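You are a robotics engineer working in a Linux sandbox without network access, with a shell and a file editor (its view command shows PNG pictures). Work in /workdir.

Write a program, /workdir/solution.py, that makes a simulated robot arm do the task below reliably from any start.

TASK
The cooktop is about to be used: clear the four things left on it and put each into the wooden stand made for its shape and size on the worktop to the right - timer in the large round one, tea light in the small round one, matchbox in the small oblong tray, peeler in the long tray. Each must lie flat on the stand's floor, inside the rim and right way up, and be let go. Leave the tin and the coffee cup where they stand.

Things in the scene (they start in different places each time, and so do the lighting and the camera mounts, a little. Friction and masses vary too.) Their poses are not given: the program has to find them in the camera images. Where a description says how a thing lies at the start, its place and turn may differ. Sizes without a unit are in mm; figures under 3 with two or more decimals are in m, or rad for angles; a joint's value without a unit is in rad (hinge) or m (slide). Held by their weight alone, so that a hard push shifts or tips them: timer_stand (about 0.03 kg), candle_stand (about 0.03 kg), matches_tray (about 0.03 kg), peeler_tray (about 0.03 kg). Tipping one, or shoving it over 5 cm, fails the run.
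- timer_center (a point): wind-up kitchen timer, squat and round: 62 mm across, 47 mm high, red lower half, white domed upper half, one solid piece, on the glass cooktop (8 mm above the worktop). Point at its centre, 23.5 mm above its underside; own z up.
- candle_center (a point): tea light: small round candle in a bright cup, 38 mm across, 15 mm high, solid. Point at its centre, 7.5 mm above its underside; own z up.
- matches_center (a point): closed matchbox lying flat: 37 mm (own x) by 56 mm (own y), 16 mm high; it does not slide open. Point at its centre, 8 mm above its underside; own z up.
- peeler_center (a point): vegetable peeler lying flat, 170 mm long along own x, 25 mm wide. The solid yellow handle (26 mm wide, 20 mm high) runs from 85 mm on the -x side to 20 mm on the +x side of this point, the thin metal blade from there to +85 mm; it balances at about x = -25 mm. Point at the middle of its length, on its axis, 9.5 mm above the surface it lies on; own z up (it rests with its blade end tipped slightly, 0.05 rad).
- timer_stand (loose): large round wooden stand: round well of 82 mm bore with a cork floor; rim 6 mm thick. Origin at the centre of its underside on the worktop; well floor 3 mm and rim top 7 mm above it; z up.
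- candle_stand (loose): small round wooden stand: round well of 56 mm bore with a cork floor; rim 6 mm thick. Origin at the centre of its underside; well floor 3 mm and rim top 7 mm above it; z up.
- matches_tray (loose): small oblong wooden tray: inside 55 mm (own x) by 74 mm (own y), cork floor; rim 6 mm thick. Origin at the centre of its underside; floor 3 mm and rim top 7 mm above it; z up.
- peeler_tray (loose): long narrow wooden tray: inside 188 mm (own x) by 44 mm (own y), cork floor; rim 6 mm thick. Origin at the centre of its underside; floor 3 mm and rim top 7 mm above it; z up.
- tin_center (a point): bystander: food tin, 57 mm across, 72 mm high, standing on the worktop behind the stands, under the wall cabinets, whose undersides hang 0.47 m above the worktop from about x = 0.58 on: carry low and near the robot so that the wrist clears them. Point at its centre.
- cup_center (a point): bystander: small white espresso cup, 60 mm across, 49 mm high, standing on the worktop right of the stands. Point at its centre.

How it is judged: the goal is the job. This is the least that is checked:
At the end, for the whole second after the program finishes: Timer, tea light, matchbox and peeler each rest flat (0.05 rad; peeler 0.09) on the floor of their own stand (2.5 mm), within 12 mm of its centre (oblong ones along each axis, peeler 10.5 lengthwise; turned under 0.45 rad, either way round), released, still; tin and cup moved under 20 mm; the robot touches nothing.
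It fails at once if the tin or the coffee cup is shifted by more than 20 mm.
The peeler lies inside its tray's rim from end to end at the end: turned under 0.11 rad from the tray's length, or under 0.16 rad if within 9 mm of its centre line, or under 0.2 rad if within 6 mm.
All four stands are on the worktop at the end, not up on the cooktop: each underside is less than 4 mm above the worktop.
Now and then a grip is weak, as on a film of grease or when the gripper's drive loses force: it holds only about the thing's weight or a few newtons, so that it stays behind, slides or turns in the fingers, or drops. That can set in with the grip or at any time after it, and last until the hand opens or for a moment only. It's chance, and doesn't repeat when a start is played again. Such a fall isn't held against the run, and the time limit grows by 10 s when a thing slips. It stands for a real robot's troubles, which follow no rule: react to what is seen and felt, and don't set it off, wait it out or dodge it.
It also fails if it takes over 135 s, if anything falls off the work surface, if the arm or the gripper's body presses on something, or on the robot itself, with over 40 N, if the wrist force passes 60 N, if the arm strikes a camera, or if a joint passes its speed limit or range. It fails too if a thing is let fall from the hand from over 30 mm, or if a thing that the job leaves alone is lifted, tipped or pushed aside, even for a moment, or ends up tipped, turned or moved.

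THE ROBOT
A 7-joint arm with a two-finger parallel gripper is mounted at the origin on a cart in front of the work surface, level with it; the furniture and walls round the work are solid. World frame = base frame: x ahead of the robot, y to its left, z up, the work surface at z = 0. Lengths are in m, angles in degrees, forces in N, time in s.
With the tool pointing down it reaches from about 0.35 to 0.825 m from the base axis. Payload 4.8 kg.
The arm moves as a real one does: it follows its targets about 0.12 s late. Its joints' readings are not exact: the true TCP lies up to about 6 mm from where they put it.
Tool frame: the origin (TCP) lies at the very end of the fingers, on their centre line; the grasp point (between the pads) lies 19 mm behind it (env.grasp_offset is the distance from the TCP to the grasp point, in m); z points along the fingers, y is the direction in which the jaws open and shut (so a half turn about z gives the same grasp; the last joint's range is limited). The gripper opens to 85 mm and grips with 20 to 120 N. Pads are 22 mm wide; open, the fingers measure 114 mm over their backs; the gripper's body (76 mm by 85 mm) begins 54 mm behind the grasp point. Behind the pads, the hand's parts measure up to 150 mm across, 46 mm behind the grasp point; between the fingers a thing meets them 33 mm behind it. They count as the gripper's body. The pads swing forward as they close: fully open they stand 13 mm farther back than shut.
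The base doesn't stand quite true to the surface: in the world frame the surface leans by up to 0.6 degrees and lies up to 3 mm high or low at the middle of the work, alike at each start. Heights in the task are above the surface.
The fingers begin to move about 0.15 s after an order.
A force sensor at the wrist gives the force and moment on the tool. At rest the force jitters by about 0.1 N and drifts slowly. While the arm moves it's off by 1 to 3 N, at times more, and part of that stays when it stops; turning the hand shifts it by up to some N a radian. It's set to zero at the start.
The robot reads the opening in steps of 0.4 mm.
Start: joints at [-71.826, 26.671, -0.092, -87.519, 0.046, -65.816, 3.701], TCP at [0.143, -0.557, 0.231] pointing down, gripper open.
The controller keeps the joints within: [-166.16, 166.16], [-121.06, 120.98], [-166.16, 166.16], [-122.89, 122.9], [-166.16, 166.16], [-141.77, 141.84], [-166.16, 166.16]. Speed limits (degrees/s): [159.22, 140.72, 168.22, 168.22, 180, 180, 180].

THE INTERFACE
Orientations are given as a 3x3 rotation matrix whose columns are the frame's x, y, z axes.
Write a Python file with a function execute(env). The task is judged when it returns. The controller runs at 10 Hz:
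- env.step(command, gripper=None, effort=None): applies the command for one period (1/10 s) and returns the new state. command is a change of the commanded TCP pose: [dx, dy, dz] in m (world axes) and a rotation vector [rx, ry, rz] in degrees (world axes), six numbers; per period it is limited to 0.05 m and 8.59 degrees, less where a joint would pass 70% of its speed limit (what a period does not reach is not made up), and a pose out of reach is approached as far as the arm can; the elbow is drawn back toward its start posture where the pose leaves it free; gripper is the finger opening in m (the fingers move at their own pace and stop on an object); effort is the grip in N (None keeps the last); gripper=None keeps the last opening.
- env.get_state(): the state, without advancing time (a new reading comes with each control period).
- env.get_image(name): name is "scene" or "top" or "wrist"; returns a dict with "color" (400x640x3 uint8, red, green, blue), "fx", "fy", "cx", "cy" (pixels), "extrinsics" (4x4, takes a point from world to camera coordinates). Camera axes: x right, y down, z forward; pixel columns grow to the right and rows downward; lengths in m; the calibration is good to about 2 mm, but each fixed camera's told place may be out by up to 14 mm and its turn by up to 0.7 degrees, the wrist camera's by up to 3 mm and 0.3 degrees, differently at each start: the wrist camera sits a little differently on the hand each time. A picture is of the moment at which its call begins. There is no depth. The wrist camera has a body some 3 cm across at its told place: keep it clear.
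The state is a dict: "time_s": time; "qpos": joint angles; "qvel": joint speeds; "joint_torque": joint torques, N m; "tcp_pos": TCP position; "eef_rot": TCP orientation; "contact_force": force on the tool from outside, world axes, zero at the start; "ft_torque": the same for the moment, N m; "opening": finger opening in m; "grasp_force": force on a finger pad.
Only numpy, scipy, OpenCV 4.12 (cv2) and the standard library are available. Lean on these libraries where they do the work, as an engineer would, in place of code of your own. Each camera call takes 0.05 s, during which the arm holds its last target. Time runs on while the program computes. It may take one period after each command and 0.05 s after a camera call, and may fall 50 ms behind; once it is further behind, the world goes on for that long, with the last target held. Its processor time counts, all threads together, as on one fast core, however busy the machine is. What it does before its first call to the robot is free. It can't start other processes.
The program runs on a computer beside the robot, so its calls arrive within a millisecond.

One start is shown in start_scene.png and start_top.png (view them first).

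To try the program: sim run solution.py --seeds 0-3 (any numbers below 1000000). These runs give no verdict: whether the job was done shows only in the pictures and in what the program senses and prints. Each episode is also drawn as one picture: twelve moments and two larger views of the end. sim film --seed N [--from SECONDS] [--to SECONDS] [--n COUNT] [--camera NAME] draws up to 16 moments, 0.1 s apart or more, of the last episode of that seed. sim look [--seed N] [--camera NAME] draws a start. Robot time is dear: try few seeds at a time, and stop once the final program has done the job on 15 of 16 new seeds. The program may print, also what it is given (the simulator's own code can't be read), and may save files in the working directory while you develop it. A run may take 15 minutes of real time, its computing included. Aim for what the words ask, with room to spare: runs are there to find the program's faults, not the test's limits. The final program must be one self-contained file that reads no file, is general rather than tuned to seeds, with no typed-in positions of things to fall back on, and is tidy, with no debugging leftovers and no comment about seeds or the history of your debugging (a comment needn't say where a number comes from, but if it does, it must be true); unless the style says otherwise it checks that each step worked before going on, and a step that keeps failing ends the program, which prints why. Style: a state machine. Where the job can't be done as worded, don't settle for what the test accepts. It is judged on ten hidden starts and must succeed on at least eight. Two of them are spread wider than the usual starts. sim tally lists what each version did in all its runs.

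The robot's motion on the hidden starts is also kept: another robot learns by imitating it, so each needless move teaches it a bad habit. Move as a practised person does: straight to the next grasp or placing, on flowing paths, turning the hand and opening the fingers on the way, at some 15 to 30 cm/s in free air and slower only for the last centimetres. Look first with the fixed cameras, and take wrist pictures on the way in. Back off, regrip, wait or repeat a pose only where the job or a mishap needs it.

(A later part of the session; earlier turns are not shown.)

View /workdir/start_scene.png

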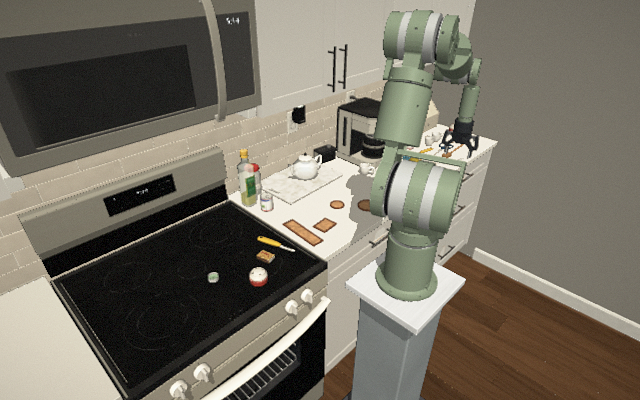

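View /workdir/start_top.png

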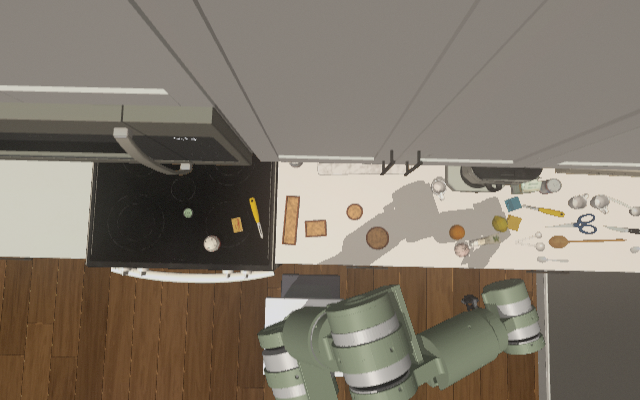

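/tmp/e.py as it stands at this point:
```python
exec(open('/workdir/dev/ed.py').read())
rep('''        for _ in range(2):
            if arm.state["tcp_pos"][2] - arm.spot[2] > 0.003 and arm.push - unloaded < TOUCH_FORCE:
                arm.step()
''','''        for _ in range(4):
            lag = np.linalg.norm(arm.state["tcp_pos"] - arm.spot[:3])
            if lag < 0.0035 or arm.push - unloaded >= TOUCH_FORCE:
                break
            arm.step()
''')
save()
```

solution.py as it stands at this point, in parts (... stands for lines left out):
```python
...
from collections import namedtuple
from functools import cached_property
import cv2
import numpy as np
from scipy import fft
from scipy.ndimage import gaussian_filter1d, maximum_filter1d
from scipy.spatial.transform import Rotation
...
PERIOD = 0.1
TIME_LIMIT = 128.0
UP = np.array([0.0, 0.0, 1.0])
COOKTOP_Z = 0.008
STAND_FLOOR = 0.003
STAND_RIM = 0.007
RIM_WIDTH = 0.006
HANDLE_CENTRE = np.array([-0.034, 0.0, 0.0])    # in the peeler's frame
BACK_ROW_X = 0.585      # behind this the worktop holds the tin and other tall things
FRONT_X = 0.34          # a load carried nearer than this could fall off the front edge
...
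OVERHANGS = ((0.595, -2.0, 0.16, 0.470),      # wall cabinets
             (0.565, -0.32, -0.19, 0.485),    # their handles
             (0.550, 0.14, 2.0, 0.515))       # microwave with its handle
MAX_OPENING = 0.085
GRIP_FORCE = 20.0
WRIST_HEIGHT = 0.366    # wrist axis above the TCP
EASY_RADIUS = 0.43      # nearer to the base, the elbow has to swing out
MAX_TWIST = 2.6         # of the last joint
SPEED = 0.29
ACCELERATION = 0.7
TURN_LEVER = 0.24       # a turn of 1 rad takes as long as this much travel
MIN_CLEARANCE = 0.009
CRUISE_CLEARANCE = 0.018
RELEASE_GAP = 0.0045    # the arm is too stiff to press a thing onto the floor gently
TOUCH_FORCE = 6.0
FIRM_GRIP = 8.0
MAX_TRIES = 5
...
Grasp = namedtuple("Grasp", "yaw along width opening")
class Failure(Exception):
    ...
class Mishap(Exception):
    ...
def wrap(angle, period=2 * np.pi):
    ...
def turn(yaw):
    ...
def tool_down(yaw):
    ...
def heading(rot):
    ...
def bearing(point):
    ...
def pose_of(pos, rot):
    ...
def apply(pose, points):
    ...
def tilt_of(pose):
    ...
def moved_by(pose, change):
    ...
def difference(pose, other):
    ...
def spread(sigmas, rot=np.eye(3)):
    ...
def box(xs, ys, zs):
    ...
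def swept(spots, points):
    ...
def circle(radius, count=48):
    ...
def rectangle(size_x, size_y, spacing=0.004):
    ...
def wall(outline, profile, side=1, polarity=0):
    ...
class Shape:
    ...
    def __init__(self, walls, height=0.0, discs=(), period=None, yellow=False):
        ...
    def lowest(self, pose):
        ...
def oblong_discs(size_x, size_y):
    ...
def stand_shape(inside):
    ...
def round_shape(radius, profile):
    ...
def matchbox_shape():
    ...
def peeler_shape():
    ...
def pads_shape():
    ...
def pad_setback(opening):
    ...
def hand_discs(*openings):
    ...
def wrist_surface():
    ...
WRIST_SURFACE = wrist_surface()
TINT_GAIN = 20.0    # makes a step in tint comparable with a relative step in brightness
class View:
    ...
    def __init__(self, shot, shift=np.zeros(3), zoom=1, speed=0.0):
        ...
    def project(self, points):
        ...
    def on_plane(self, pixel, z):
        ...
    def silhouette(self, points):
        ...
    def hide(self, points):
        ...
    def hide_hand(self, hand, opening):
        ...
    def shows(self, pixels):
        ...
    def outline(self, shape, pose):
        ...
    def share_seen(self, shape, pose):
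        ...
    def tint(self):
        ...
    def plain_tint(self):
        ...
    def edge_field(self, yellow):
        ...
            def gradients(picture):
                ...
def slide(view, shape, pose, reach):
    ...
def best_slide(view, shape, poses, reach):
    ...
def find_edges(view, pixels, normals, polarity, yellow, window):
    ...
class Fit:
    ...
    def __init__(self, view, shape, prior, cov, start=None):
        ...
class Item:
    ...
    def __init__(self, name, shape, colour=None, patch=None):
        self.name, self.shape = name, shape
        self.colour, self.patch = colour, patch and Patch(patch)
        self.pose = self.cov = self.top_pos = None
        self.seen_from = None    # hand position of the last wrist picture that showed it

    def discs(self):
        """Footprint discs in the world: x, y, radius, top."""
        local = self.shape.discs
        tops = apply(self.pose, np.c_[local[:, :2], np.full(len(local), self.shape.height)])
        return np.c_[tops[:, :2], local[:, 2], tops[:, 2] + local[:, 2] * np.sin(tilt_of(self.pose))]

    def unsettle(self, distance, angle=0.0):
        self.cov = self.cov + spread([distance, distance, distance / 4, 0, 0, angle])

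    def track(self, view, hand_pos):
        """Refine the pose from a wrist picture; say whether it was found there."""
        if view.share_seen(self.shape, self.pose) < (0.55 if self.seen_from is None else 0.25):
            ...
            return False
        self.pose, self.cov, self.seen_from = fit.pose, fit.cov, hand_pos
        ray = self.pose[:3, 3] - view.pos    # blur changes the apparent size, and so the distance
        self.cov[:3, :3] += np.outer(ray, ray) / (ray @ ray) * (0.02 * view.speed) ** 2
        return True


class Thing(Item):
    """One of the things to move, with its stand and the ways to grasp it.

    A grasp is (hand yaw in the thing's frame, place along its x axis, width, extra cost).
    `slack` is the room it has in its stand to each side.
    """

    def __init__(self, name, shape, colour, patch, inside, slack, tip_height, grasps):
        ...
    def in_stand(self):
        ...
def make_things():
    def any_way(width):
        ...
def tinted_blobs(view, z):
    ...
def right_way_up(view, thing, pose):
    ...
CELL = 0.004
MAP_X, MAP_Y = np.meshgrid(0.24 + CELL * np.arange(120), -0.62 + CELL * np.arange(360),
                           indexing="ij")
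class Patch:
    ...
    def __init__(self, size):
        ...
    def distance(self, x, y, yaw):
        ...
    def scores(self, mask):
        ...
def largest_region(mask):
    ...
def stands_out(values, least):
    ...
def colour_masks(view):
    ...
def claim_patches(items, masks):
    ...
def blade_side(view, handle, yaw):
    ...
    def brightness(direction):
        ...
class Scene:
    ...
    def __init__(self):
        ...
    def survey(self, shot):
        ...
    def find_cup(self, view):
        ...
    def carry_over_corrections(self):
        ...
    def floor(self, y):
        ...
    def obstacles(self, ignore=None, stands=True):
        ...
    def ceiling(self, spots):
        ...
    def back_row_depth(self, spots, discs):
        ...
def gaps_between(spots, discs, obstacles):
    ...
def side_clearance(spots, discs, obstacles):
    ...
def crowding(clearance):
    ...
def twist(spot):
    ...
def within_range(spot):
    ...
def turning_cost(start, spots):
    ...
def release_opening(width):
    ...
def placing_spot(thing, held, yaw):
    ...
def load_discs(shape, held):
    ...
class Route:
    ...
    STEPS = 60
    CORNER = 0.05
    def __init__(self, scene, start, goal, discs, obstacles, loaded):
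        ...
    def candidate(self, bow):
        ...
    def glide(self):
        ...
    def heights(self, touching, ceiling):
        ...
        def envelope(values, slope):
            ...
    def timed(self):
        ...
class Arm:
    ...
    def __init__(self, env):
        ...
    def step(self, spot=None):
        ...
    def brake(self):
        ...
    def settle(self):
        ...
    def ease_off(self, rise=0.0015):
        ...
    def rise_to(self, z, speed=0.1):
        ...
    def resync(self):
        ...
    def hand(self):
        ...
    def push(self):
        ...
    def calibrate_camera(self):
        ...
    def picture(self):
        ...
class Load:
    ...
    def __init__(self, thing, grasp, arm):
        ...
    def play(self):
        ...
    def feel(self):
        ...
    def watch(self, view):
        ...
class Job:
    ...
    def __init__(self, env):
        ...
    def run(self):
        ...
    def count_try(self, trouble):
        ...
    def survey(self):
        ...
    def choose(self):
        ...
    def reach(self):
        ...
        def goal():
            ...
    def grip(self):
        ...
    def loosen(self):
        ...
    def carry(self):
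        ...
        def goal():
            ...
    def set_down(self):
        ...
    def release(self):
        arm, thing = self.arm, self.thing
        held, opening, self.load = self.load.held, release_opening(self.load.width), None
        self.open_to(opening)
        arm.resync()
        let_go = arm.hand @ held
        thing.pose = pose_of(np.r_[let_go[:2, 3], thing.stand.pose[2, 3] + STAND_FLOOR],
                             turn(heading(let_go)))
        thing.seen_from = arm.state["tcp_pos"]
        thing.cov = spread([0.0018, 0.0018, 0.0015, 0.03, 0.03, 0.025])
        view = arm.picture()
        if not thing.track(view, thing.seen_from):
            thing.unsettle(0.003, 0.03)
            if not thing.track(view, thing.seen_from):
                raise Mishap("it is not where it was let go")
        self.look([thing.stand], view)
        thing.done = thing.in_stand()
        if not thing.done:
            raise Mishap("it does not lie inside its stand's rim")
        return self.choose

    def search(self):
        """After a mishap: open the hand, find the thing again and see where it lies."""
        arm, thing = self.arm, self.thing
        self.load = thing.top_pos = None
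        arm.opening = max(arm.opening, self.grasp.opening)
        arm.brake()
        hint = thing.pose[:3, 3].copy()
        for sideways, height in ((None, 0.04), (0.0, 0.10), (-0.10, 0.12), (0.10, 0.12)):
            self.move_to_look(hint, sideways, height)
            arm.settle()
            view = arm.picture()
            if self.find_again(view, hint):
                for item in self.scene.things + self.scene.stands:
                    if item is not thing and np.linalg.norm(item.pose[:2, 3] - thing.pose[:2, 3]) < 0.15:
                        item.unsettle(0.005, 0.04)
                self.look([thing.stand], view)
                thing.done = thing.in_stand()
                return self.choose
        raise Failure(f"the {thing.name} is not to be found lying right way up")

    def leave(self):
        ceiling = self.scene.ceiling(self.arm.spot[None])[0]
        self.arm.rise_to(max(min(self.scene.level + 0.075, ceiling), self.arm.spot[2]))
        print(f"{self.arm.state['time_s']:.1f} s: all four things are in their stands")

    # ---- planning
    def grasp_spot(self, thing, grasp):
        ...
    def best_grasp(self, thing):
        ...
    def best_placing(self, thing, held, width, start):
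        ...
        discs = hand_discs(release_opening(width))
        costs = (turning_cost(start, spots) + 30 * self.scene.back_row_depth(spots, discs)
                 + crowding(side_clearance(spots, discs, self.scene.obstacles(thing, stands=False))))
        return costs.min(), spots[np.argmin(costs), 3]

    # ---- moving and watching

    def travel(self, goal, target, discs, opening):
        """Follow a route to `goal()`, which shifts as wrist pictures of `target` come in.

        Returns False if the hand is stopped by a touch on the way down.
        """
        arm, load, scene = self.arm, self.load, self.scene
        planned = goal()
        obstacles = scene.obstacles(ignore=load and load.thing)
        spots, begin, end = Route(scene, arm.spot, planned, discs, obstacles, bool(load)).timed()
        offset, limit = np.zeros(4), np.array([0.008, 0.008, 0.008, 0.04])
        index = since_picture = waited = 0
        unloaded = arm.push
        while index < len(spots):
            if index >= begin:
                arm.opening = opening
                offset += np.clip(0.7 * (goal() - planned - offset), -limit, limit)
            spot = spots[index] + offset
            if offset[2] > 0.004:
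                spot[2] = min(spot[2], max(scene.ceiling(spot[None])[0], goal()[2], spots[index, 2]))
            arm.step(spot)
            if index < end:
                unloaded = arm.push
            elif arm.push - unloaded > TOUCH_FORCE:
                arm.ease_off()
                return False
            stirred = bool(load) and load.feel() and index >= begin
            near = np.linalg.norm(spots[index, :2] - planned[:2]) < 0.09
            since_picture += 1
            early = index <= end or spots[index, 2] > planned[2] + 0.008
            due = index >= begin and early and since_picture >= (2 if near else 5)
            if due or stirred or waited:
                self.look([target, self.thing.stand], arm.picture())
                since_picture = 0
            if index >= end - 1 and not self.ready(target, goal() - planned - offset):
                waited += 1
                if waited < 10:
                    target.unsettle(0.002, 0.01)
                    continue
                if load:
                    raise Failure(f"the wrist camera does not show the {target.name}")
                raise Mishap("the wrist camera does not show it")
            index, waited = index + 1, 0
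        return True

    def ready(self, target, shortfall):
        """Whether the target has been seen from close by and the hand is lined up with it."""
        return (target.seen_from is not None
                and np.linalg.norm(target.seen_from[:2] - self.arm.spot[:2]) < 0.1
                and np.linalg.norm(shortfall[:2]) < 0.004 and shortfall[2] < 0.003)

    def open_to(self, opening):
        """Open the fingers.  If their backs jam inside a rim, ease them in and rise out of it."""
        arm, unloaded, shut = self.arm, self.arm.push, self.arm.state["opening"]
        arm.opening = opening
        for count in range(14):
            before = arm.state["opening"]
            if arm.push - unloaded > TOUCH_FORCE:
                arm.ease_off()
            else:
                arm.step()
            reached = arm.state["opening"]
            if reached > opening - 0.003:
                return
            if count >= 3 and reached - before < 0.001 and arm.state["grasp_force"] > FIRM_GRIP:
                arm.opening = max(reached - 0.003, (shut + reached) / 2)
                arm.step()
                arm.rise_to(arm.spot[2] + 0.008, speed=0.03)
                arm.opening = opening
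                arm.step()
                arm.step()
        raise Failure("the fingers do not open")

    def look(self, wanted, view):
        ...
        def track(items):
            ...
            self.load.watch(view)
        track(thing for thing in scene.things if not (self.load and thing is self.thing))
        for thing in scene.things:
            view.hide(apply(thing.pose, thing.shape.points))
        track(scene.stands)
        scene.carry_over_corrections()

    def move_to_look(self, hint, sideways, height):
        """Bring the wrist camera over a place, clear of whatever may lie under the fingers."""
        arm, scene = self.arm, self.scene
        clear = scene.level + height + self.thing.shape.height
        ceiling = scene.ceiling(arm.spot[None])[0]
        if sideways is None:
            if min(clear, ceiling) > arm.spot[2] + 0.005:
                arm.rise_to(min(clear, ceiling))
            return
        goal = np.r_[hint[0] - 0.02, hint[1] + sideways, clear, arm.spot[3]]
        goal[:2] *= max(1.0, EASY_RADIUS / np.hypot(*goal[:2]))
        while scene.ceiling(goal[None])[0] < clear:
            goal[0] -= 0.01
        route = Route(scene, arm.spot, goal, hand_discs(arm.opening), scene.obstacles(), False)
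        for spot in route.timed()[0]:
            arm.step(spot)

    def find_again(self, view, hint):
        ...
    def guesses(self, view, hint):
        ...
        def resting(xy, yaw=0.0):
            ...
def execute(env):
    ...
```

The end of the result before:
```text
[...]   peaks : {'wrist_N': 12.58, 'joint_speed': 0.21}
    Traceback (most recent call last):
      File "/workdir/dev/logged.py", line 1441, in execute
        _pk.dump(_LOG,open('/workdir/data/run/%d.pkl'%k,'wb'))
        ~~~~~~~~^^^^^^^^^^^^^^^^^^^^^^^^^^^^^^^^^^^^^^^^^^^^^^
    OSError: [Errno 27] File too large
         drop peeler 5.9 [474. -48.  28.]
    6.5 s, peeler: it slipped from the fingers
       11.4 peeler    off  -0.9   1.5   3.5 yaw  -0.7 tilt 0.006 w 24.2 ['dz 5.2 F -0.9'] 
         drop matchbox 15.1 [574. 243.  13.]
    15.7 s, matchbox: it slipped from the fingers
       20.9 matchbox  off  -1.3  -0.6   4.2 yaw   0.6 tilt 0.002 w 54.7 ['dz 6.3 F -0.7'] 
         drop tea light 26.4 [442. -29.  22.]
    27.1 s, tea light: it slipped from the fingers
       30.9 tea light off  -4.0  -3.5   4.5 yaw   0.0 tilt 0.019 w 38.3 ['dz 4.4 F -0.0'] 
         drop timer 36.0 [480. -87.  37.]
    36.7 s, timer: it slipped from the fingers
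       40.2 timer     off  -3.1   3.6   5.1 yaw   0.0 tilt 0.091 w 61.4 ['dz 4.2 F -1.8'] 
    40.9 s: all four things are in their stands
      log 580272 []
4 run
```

```bash
cd /workdir && python3 dev/show.py 291119 16 24 i && cp pics/a.png pics/b.png && python3 dev/show.py 209113 36.2 39 sfi | grep -v stand | cut -c1-170; python3 dev/show.py 209113 9.6 10.6 s; ls pics | head -50
```

View /workdir/pics/b.png

View /workdir/pics/a.png

```text
36.24 carry    [445.  419.   28.5] yaw 39 err [-2.3 16.9 -8.9] F [ 1.2  0.1 -1.3] op 61.0/0 gf 22.0
36.34 carry    [444.8 396.4  30.1] yaw 37 err [-3.4 24.5 -4.7] F [ 0.1  0.5 -1.1] op 61.0/0 gf 22.0
36.44 carry    [444.4 368.7  30.1] yaw 35 err [-1.6 30.4 -0. ] F [ 0.2  0.4 -1.8] op 61.0/0 gf 22.0
        36.44 fit timer            [442.5 398.7  24.6] d [ 0.   0.  -0.1 -0.5  0.3 -0. ] seen 0.52 sup 1.00 sig [0.1 0.2 0.2]
36.59 carry    [444.1 340.8  30.1] yaw 33 err [-0.7 25.   3.4] F [ 1.3 -0.9 -0.4] op 61.0/0 gf 22.0
36.69 carry    [443.8 312.9  30.1] yaw 30 err [-0.3 32.1  2.7] F [ 0.7  0.2 -1.2] op 61.0/0 gf 22.0
36.79 carry    [443.5 284.9  30.1] yaw 27 err [-1.1 31.8  1.3] F [-0.  -1.7 -1.1] op 61.0/0 gf 22.0
36.89 carry    [443.1 257.   30.1] yaw 24 err [-1.5 30.9  1.1] F [ 0.2 -1.9 -0.1] op 61.0/0 gf 22.0
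36.99 carry    [442.8 229.1  30.1] yaw 21 err [-1.2 31.   1.6] F [ 1.2 -1.5  0.1] op 61.0/0 gf 22.0
        36.99 fit timer            [441.2 259.8  26.3] d [ 0.1  0.  -0.1 -0.5  0.3  0. ] seen 0.52 sup 1.00 sig [0.1 0.2 0.2]
37.14 carry    [442.5 201.1  30.1] yaw 18 err [-0.7 25.2  2.3] F [ 0.2 -0.3 -0.4] op 61.0/0 gf 22.0
37.24 carry    [442.2 173.2  30.1] yaw 16 err [ 0.5 31.8  1.5] F [ 1.9 -1.3 -0.7] op 61.0/0 gf 22.0
37.34 carry    [441.9 145.2  30.1] yaw 14 err [-0.2 31.8  0.5] F [ 0.7 -1.3 -1.4] op 61.0/0 gf 22.0
37.44 carry    [441.5 117.3  29.9] yaw 12 err [-0.6 31.1  0.6] F [ 1.  -0.6 -1.8] op 61.0/0 gf 22.0
        37.44 fit timer            [440.4 148.2  25.1] d [ 0.   0.  -0.   0.   0.4 -0. ] seen 0.52 sup 0.72 sig [0.1 0.2 0.3]
        37.44 fit timer            [439.7 148.   24.9] d [ -0.7  -0.2  -0.1 -14.8  66.4  -0.4] seen 0.52 sup 0.72 sig [0.6 0.4 1.6]
        37.44 fit timer            [441.8 147.7  17.5] d [-0.5 -0.1 -0.  -6.3 21.5 -0.5] seen 0.71 sup 0.62 sig [0.5 0.4 0.7]
        37.44 fit timer            [442.2 148.1  19.6] d [-0.7 -0.7 -1.9 -6.7 29.   0.4] seen 0.67 sup 0.62 sig [0.6 0.3 0.8]
        37.44 fit timer            [442.6 148.7  23.9] d [ -1.9  -0.6  -1.6 -20.5  81.7   0.1] seen 0.56 sup 0.70 sig [0.6 0.4 0.7]
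37.59 carry    [442.1  94.6  33. ] yaw 10 err [-1.8 20.1 -1.7] F [-0.  -0.7 -0.5] op 61.0/65 gf 22.0
37.69 carry    [442.1  76.9  32.1] yaw 10 err [-1.1 20.6  0.6] F [ 0.2 -1.5  0. ] op 64.9/65 gf 0.0
        37.69 fit timer            [441.2  97.7  26.9] d [ 0.7  0.4 -0.4 -1.9  2.3  0. ] seen 0.60 sup 0.66 sig [0.2 0.2 0.3]
        37.69 fit timer            [441.8  97.7  27.9] d [ 1.3  0.4  0.6 -3.2 10.6  0.1] seen 0.56 sup 0.67 sig [0.6 0.3 1.4]
        37.69 fit timer            [443.   97.7  23.6] d [ -0.8  -0.2  -0.2 -19.9  82.8  -1.8] seen 0.71 sup 0.56 sig [0.6 0.3 0.8]
        37.69 fit timer            [439.7  97.1  23.7] d [  1.3   0.2   0.2   7.9 -64.7   0.4] seen 0.69 sup 0.58 sig [0.5 0.3 0.9]
        37.69 fit timer            [442.8  97.9  28. ] d [ 0.5 -0.5  0.6 -5.  51.4  0.9] seen 0.56 sup 0.67 sig [0.5 0.3 0.7]
37.84 carry    [441.3  61.5  38.1] yaw 10 err [-0.1 13.9 -4.2] F [-0.3 -1.5  0.9] op 64.9/0 gf 0.0
37.94 carry    [441.   51.7  43.4] yaw 10 err [ 1.1 12.1 -6.6] F [ 0.1  0.1 -1.2] op 59.0/0 gf 0.4
        37.94 fit timer            [441.6  63.6  31.4] d [ 0. -0. -0.  0.  0. -0.] seen 0.48 sup 0.09 sig [0.2 0.3 0.3]
        37.94 fit timer            [442.7  67.7  30.6] d [  1.1   4.1  -0.8 -10.8 -33.1  -1.7] seen 0.60 sup 0.55 sig [0.6 0.3 0.8]
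        37.94 fit timer            [437.   66.2  12.3] d [ -0.4   0.    0.9  -8.3 -12.2  -0.4] seen 0.77 sup 0.38 sig [0.6 0.4 1.1]
        37.94 fit timer            [441.6  67.6  24.2] d [-0.6  0.8  0.7 -5.  28.1 -0. ] seen 0.62 sup 0.63 sig [0.6 0.3 1. ]
        37.94 fit timer            [442.1  67.4  19.1] d [-0.6  0.5 -0.8 -3.7 30.8  1.1] seen 0.69 sup 0.61 sig [0.6 0.4 1. ]
38.09 carry    [440.7  47.8  40.3] yaw 10 err [2.5 4.  4.1] F [-0.1 -0.1  7.7] op 36.8/0 gf 4.8
38.19 carry    [440.7  47.8  45.8] yaw 10 err [ 3.3  1.5 -0.2] F [-0.3  4.8 22. ] op 30.1/0 gf 15.8
38.29 release  [440.7  47.8  45.8] yaw 10 err [2.6 1.1 0.7] F [ 4.5  2.6 21. ] op 25.8/77 gf 15.2
38.39 release  [440.7  47.8  45.8] yaw 10 err [1.9 0.7 1.7] F [ 0.5 -0.9 -0. ] op 28.2/77 gf 0.0
38.49 release  [440.7  47.8  45.8] yaw 10 err [1.4 0.6 1.8] F [ 0.6 -1.1 -0.3] op 43.0/77 gf 0.0
38.59 release  [440.7  47.8  45.8] yaw 10 err [1.1 0.6 1.8] F [ 0.5 -1.4 -0.3] op 57.9/77 gf 0.0
38.69 release  [440.7  47.8  45.8] yaw 10 err [0.9 0.6 1.8] F [ 0.5 -1.2 -0.1] op 71.9/77 gf 0.0
38.79 release  [440.7  47.8  45.8] yaw 10 err [0.9 0.2 1.9] F [ 0.6 -1.4  0. ] op 77.0/77 gf 0.0
        38.79 fit timer            [442.8  49.2   0.6] d [ 1.8  1.4  0.4 -5.1  7.6  0. ] seen 1.00 sup 0.92 sig [0.3 0.3 0.5]
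38.94 leave    [440.7  47.8  49.5] yaw 10 err [ 0.1 -0.3 -1.7] F [ 0.9 -1.5 -0.4] op 77.0/77 gf 0.0
 9.64 carry    [481.  -69.7  23.6] yaw -10 err [ 5.1 10.2  3.7] F [ 0.7 -1.5  0.3] op 36.0/0 gf 20.1
 9.74 carry    [477.6 -78.6  21.1] yaw -10 err [5.2 9.4 4.7] F [-0.7 -1.2 -0.3] op 36.0/0 gf 20.1
 9.89 carry    [474.9 -83.   15.4] yaw -10 err [4.1 2.8 8.1] F [-0.1 -1.   0.7] op 36.0/0 gf 20.1
 9.99 carry    [474.5 -83.1  10.1] yaw -10 err [ 2.9 -0.9  9.5] F [ 0.5 -1.1  0.1] op 36.0/0 gf 20.1
10.09 carry    [474.4 -83.1   7.3] yaw -10 err [ 0.5 -2.3  5.9] F [ 0.3 -1.   0.2] op 36.0/0 gf 20.1
10.19 set_down [474.4 -83.1   7.3] yaw -10 err [-1.5 -1.3  0.3] F [ 0.2 -1.3 -0.5] op 36.0/0 gf 20.1
10.29 release  [474.4 -83.1   7.3] yaw -10 err [-1.9 -0.7 -1.5] F [-1.7 -4.1 33. ] op 36.0/52 gf 22.8
10.39 release  [474.4 -83.1   8.8] yaw -10 err [-2.  -0.7 -3. ] F [ 0.5 -1.3  1.1] op 42.2/52 gf 0.0
10.49 release  [474.4 -83.1   8.8] yaw -10 err [-2.  -0.7 -3.1] F [ 0.1 -0.9  0.2] op 52.0/52 gf 0.0
a.png
b.png
film_35_2.png
film_36_1.png
film_3_1.png
film_40_0.png
film_40_1.png
film_40_2.png
film_40_3.png
film_46_2.png
film_46_3.png
film_46_4.png
film_46_5.png
film_46_6.png
film_46_7.png
film_4_1.png
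film_50_10.png
film_50_11.png
film_50_8.png
film_50_9.png
film_54_12.png
film_54_13.png
film_54_14.png
film_54_15.png
film_58_14.png
film_58_15.png
film_58_16.png
film_58_17.png
film_62_18.png
film_62_19.png
film_62_20.png
film_62_21.png
look_1.png
look_10.png
look_11.png
look_12.png
look_13.png
look_14.png
look_15.png
look_16.png
look_17.png
look_18.png
look_19.png
look_2.png
look_20.png
look_21.png
look_22.png
look_23.png
look_24.png
look_25.png
```

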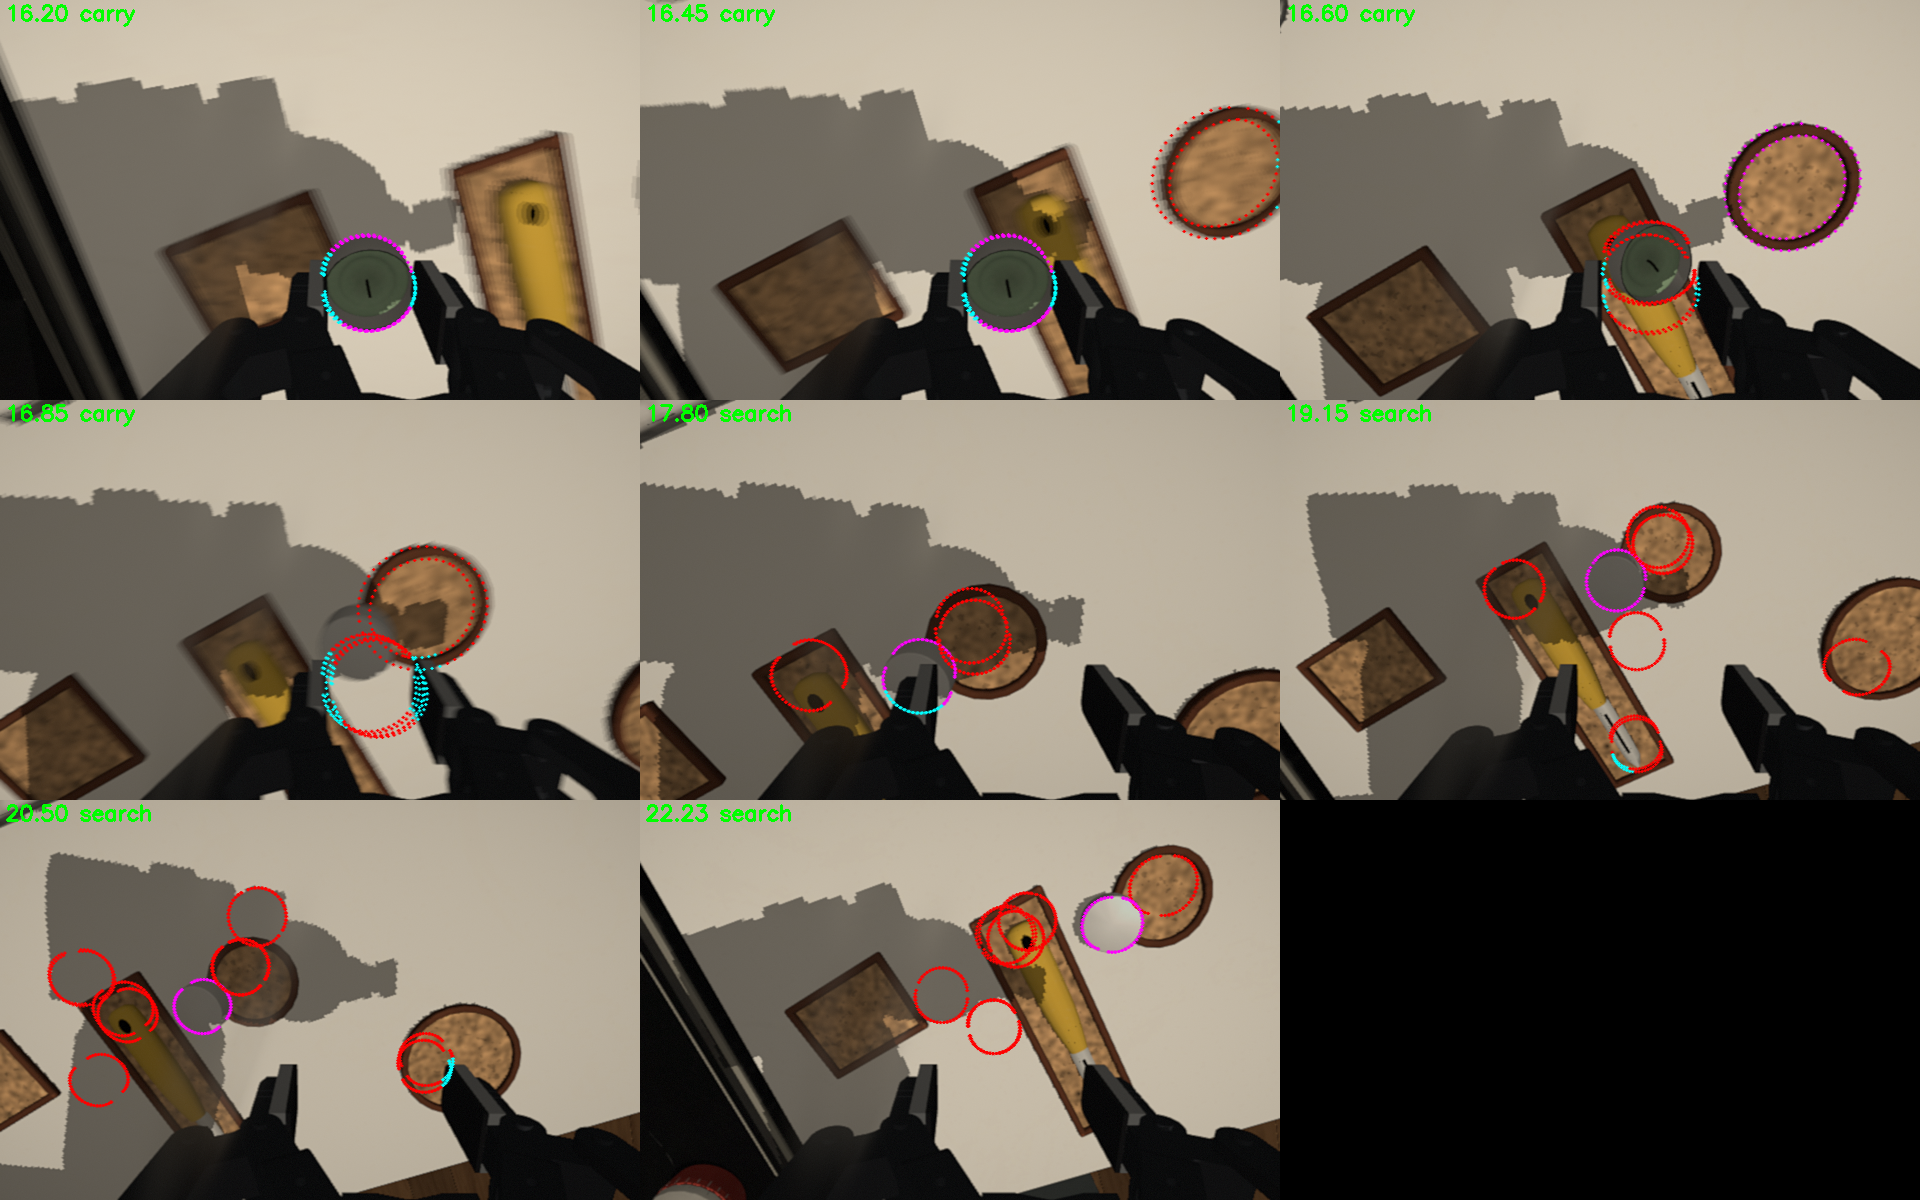

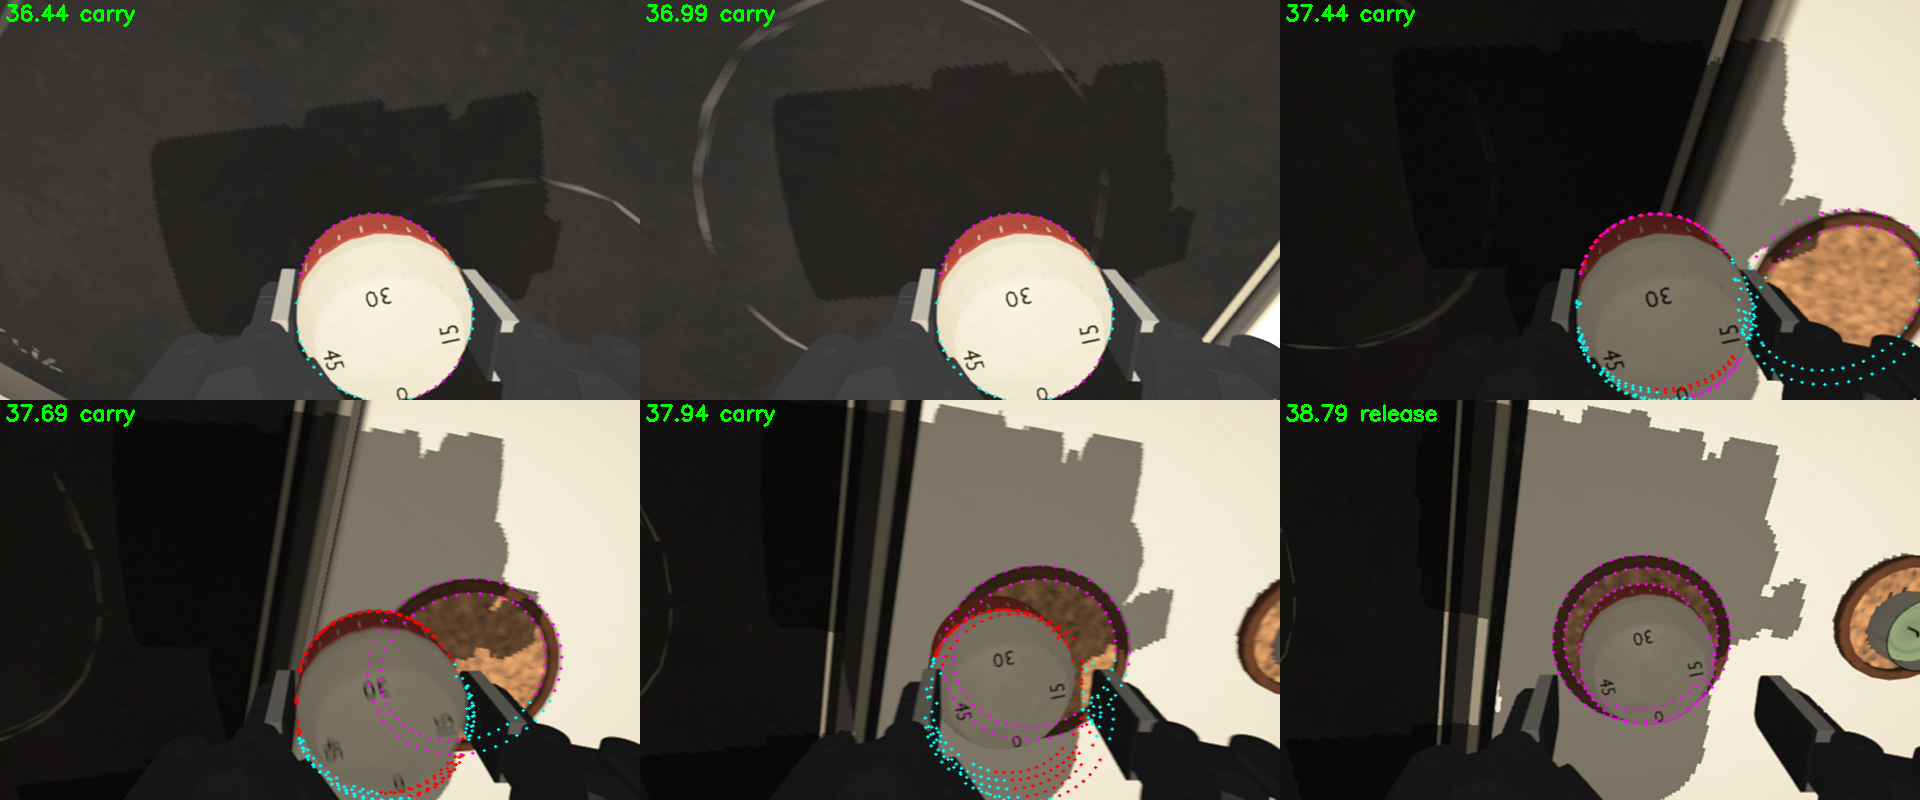

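View /workdir/pics/film_62_21.png

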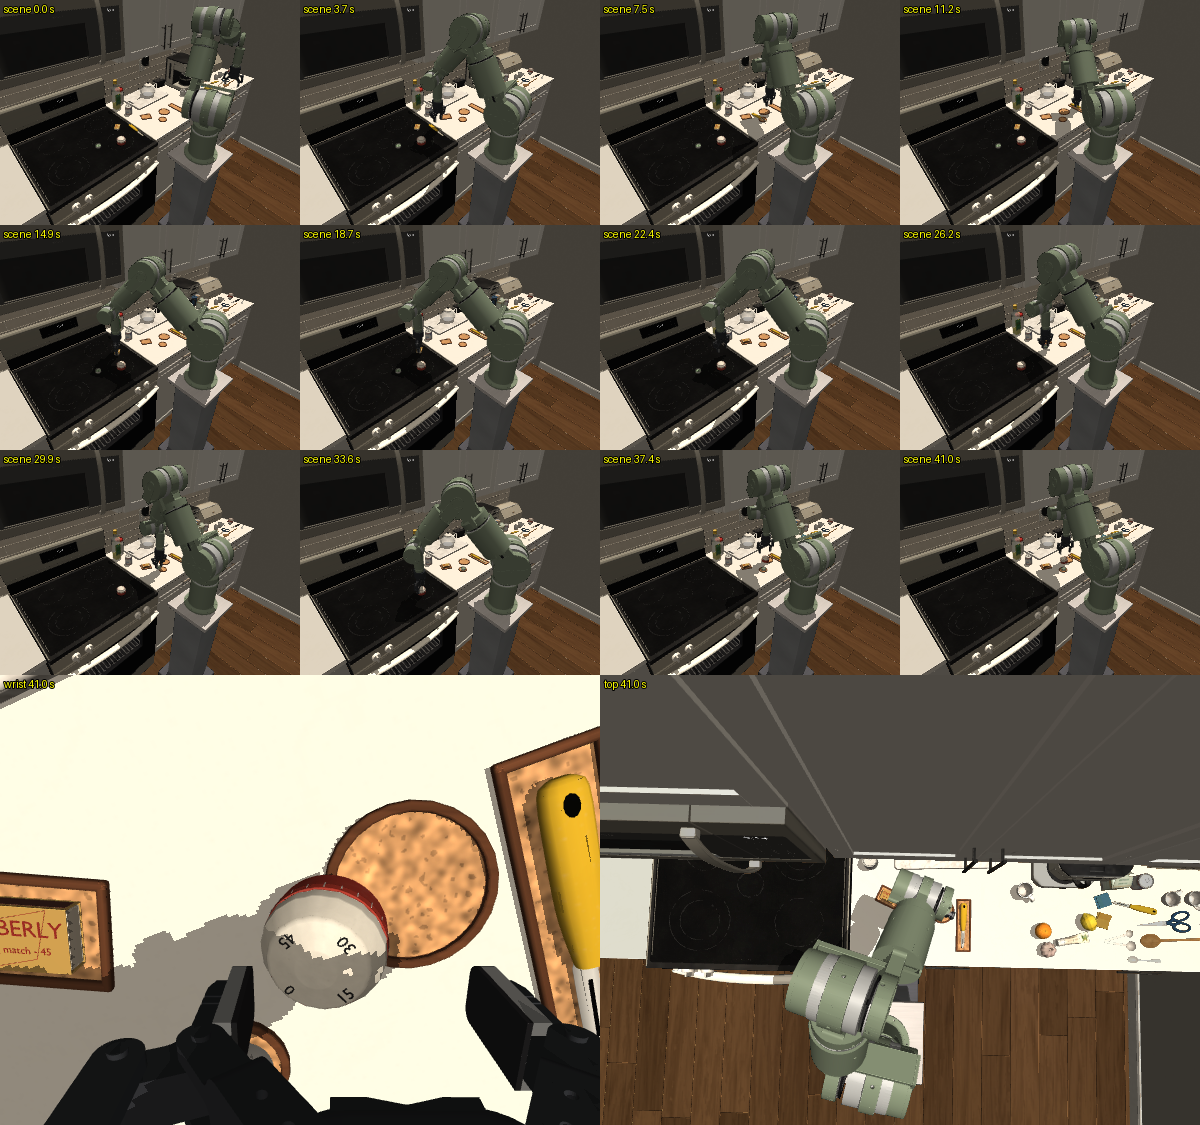

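```bash
cd /workdir && cat > /tmp/q.py <<'EOF'
import pickle,glob,numpy as np
for f in sorted(glob.glob('/workdir/data/run/*.pkl')):
    try:L=pickle.load(open(f,'rb'))
    except Exception: continue
    out=[]
    st=L['states']
    for i,(t,n,name) in enumerate(st):
        if n!='release':continue
        fs=[(L['shots'][x['shot']]['state']['time_s'],L['shots'][x['shot']]['phase'],x) for x in L['fits'] if x['name']==name+' stand']
        c=[x for tt,p,x in fs if p=='carry' and t-3<tt<=t][-2:]
        r=[x for tt,p,x in fs if p=='release' and t<tt<t+2]
        out.append(name[:3]+' '+' '.join('%d/%d'%(100*x['seen'],100*x['support']) for x in c)+' R '+' '.join('%d/%d'%(100*x['seen'],100*x['support']) for x in r))
    print(f[-10:-4],' | '.join(out))
EOF
python3 /tmp/q.py; cat dev/common.py
```

```text
201417 tea 69/98 53/100 R 65/100 | pee 32/95 44/94 R 44/97 | mat 28/100 45/100 R 63/100 | tim 52/100 52/100 R 51/100
209113 tea 51/65 50/100 R 66/100 | mat 82/86 57/98 R 64/98 | pee 48/71 42/98 R 49/100 | tim 44/79 48/80 R 69/100
241818 mat 76/98 58/100 R 62/100 | pee 25/100 42/100 R 43/100 | tea 57/98 47/100 R 65/100 | tim 69/100 57/100 R 53/100
247582 tea 70/95 52/98 R 72/100 | pee 48/94 43/87 R 46/92 | mat 44/98 R 65/98 | tim 47/100 52/98 R 54/100
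265815 pee 32/97 41/92 R 50/88 | mat 25/100 47/100 R 62/98 | tea 53/100 46/100 R 62/100 | tim 62/98 53/98 R 53/98
291119 pee 44/80 32/83 R 45/98
293110 mat 55/100 47/100 R 62/100 | pee 39/91 46/91 R 48/93 | tea 51/100 47/95 R 73/92 | tim 57/98 51/97 R 52/98
302244 tea 54/100 50/100 R 67/98 | pee 44/94 46/94 R 50/92 | mat 41/98 50/98 R 65/100 | tim 54/100 48/100 R 52/100
309891 tea 57/100 48/100 R 68/100 | pee 41/100 43/100 R 40/100 | mat 54/100 47/100 R 61/100 | tim 56/100 50/100 R 54/100
315283 tea 57/80 50/100 R 64/100 | pee 46/73 33/54 R 44/95 | mat 66/91 48/100 R 63/100 | tim 58/83 51/100 R 52/98
318576 pee 39/88 43/93 R 44/97 | tea 52/100 44/100 R 73/100 | mat 52/100 50/100 R 65/100 | tim 55/100 48/100 R 52/100
359992 tea 58/98 46/97 R 77/100 | mat 54/100 45/100 R 66/100 | pee 36/100 46/95 R 49/94 | tim 56/100 50/100 R 47/100
452352 mat 44/100 47/100 R 69/100 | tea 66/93 52/96 R 71/100 | pee 44/97 43/90 R 46/94 | tim 46/100 47/100 R 51/100
453596 tea 54/100 51/100 R 66/100 | mat 52/100 50/100 R 66/100 | pee 44/100 41/100 R 45/100 | tim 55/100 50/100 R 51/100
482729 pee 32/100 44/97 R 50/98 | tea 50/97 46/100 R 62/100 | mat 46/98 48/100 R 81/100 | tim 47/100 47/100 R 53/96
498989 tea 46/100 46/100 R 65/100 | mat 55/89 50/100 R 66/100 | pee 35/70 46/95 R 45/95 | tim 56/88 50/100 R 48/97
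514185 pee 52/97 40/88 R 48/90 | mat 44/100 43/98 R 66/97 | tea 100/93 64/95 R 68/98 | tim 72/100 58/96 R 52/98
545655 tea 55/100 50/100 R 60/100 | pee 39/100 38/100 R 48/97 | mat 40/100 R 61/100 | tim  R 54/100
641130 tea 53/100 46/100 R 63/100 | mat 66/100 50/98 R 62/100 | pee 25/100 42/100 R 43/98 | tim 54/100 52/98 R 53/98
737868 tea 56/100 48/100 R 67/100 | pee 38/100 40/100 R 42/100 | mat 49/100 48/100 R 61/100 | tim 50/100 48/100 R 51/100
import pickle,glob,time,re
exec(open('/workdir/solution.py').read())
np.set_printoptions(precision=4,suppress=True,linewidth=200)
KS=re.findall(r'^\s+(\d+)$',open('/workdir/data/st.log').read(),re.M)
def start(i):return pickle.load(open('/workdir/data/st/%s.pkl'%KS[i],'rb'))
def dots(im,view,shape,pose,z,col=(255,0,255),r=20):
    _,px,n=view.outline(shape,pose)
    for p,q,s in zip(px,n,view.shows(px)):
        if np.abs(p).max()<3000:cv2.circle(im,tuple(((p+.5)*z*16-8).astype(int).tolist()),r,col if s else (255,255,0),-1,cv2.LINE_AA,4)
    return px
def draw(view,shape,pose,z=3,size=None):
    im=cv2.resize(view.color[...,::-1],None,fx=z,fy=z,interpolation=cv2.INTER_CUBIC);px=dots(im,view,shape,pose,z)
    if size:
        c=np.clip(px.mean(0),0,[640,400])*z;im=cv2.getRectSubPix(im,(size,size),(int(c[0])+.5,int(c[1])+.5))
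    return im
def sheet(t,n,f='/workdir/pics/a.png'):
    t=list(t)
    while len(t)%n:t.append(t[0]*0)
    cv2.imwrite(f,np.vstack([np.hstack(t[i:i+n]) for i in range(0,len(t),n)]))
```

```bash
cd /workdir && cat > /tmp/e.py <<'EOF'
exec(open('/workdir/dev/ed.py').read())
between('''    def unsettle(self''','''class Thing(Item)''','''    def track(self, view, hand_pos, shift=0.0, spin=0.0):
        """Refine the pose from a wrist picture; say whether it was found there.

        `shift` and `spin` say how much it may have been moved since it was last seen.
        """
        least = 0.55 if self.seen_from is None else 0.35 if shift else 0.25
        if view.share_seen(self.shape, self.pose) < least:
            return False
        cov = self.cov + spread([shift, shift, shift / 8, 0, 0, spin])
        if self.seen_from is not None:    # the joint readings' error changes as the arm moves
            drift = 0.0003 + 0.012 * np.linalg.norm(hand_pos - self.seen_from)
            cov += spread([drift, drift, drift, 0, 0, drift])
        sigma, start = np.sqrt(max(cov[0, 0], cov[1, 1])), self.pose
        if sigma > 0.002:
            turns = int(np.sqrt(cov[5, 5]) / 0.03) if self.shape.period else 0
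            poses = [moved_by(self.pose, np.r_[np.zeros(5), 0.06 * k])
                     for k in range(-turns, turns + 1)]
            start = best_slide(view, self.shape, poses, min(3 * sigma, max(0.045, 3 * shift)))
        fit = Fit(view, self.shape, self.pose, cov, start)
        self.missing = fit.support < (0.8 if shift > 0.01 else 0.7) or fit.seen < least
        if self.missing:
            return False
        self.pose, self.cov, self.seen_from = fit.pose, fit.cov, hand_pos
        ray = self.pose[:3, 3] - view.pos    # blur changes the apparent size, and so the distance
        self.cov[:3, :3] += np.outer(ray, ray) / (ray @ ray) * (0.02 * view.speed) ** 2
        return True

    def refind(self, view, hand_pos):
        """Track it, looking farther afield if it is not where it was."""
        return any(self.track(view, hand_pos, shift, spin)
                   for shift, spin in ((0.0, 0.0), (0.004, 0.04), (0.02, 0.2)))


''')
rep('''        self.seen_from = None    # hand position of the last wrist picture that showed it
''','''        self.seen_from = None    # hand position of the last wrist picture that showed it
        self.missing = False     # the last picture that should have shown it did not
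''')
between('''        view = arm.picture()
        if not thing.track(view, thing.seen_from):''','''        thing.done = thing.in_stand()''','''        view = arm.picture()
        if not thing.refind(view, thing.seen_from):
            raise Mishap("it is not where it was let go")
        view.hide(apply(thing.pose, thing.shape.points))
        if not thing.stand.refind(view, thing.seen_from):
            raise Mishap("its stand is not around it")
''')
between('''        for sideways, height in ((None''','''    def leave(self)''','''        found = False
        for sideways, height in ((None, 0.04), (0.0, 0.10), (-0.10, 0.12), (0.10, 0.12)):
            self.move_to_look(hint, sideways, height)
            arm.settle()
            found = self.find_again(arm.picture(), hint) or found
            if found:
                self.take_stock(arm.picture())
                if not thing.stand.missing:
                    return self.choose
        raise Failure(f"the {thing.stand.name} is not to be found" if found else
                      f"the {thing.name} is not to be found lying right way up")

''')
rep('''    def move_to_look(self''','''    def take_stock(self, view):
        """See what a mishap has knocked about, and which things are in their stands now."""
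        things, hand_pos = self.scene.things, self.arm.state["tcp_pos"]

        def found(item):
            near = np.linalg.norm(item.pose[:2, 3] - self.thing.pose[:2, 3]) < 0.18
            return near and item.refind(view, hand_pos)

        seen = [thing for thing in things if thing is self.thing or found(thing)]
        for thing in things:
            view.hide(apply(thing.pose, thing.shape.points))
        for thing in things:
            if found(thing.stand) and thing in seen:
                thing.done = thing.in_stand()

    def move_to_look(self''')
between('''            if due or stirred or waited:''','''    def open_to(self''','''            if due or stirred or waited:
                view = arm.picture()
                self.look([target, self.thing.stand], view)
                if waited == 2 and load and target.missing:
                    target.refind(view, arm.state["tcp_pos"])
                elif waited == 2 and target.missing:
                    raise Mishap("it is not where it was seen")
                since_picture = 0
                sighted |= self.seen_close(target) and not target.missing
            shortfall = goal() - planned - offset
            lined_up = np.linalg.norm(shortfall[:2]) < 0.004 and shortfall[2] < 0.003
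            if index >= end - 1 and not (sighted and lined_up):
                waited += 1
                if waited < 5 or (sighted and waited < 20):
                    continue
                if not load:
                    raise Mishap("the wrist camera does not show it")
                sighted = True    # put the load down, to look for the stand with a free view
                load.doubt += STAND_RIM
            index, waited = index + 1, 0
        return True

    def seen_close(self, item):
        return (item.seen_from is not None
                and np.linalg.norm(item.seen_from[:2] - item.pose[:2, 3]) < 0.12)

''')
rep('''        unloaded = arm.push
        while index''','''        unloaded, sighted = arm.push, False
        while index''')
save()
EOF
python3 /tmp/e.py; grep -n "def travel" -A55 solution.py
```

```text
1251:    def travel(self, goal, target, discs, opening):
1252-        """Follow a route to `goal()`, which shifts as wrist pictures of `target` come in.
1253-
1254-        Returns False if the hand is stopped by a touch on the way down.
1255-        """
1256-        arm, load, scene = self.arm, self.load, self.scene
1257-        planned = goal()
1258-        obstacles = scene.obstacles(ignore=load and load.thing)
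1259-        spots, begin, end = Route(scene, arm.spot, planned, discs, obstacles, bool(load)).timed()
1260-        offset, limit = np.zeros(4), np.array([0.008, 0.008, 0.008, 0.04])
1261-        index = since_picture = waited = 0
1262-        unloaded, sighted = arm.push, False
1263-        while index < len(spots):
1264-            if index >= begin:
1265-                arm.opening = opening
1266-                offset += np.clip(0.7 * (goal() - planned - offset), -limit, limit)
1267-            spot = spots[index] + offset
1268-            if offset[2] > 0.004:
1269-                spot[2] = min(spot[2], max(scene.ceiling(spot[None])[0], goal()[2], spots[index, 2]))
1270-            arm.step(spot)
1271-            if index < end:
1272-                unloaded = arm.push
1273-            elif arm.push - unloaded > TOUCH_FORCE:
1274-                arm.ease_off()
1275-                return False
1276-            stirred = bool(load) and load.feel() and index >= begin
1277-            near = np.linalg.norm(spots[index, :2] - planned[:2]) < 0.09
1278-            since_picture += 1
1279-            early = index <= end or spots[index, 2] > planned[2] + 0.008
1280-            due = index >= begin and early and since_picture >= (2 if near else 5)
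1281-            if due or stirred or waited:
1282-                view = arm.picture()
1283-                self.look([target, self.thing.stand], view)
1284-                if waited == 2 and load and target.missing:
1285-                    target.refind(view, arm.state["tcp_pos"])
1286-                elif waited == 2 and target.missing:
1287-                    raise Mishap("it is not where it was seen")
1288-                since_picture = 0
1289-                sighted |= self.seen_close(target) and not target.missing
1290-            shortfall = goal() - planned - offset
1291-            lined_up = np.linalg.norm(shortfall[:2]) < 0.004 and shortfall[2] < 0.003
1292-            if index >= end - 1 and not (sighted and lined_up):
1293-                waited += 1
1294-                if waited < 5 or (sighted and waited < 20):
1295-                    continue
1296-                if not load:
1297-                    raise Mishap("the wrist camera does not show it")
1298-                sighted = True    # put the load down, to look for the stand with a free view
1299-                load.doubt += STAND_RIM
1300-            index, waited = index + 1, 0
1301-        return True
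1302-
1303-    def seen_close(self, item):
1304-        return (item.seen_from is not None
1305-                and np.linalg.norm(item.seen_from[:2] - item.pose[:2, 3]) < 0.12)
1306-
```

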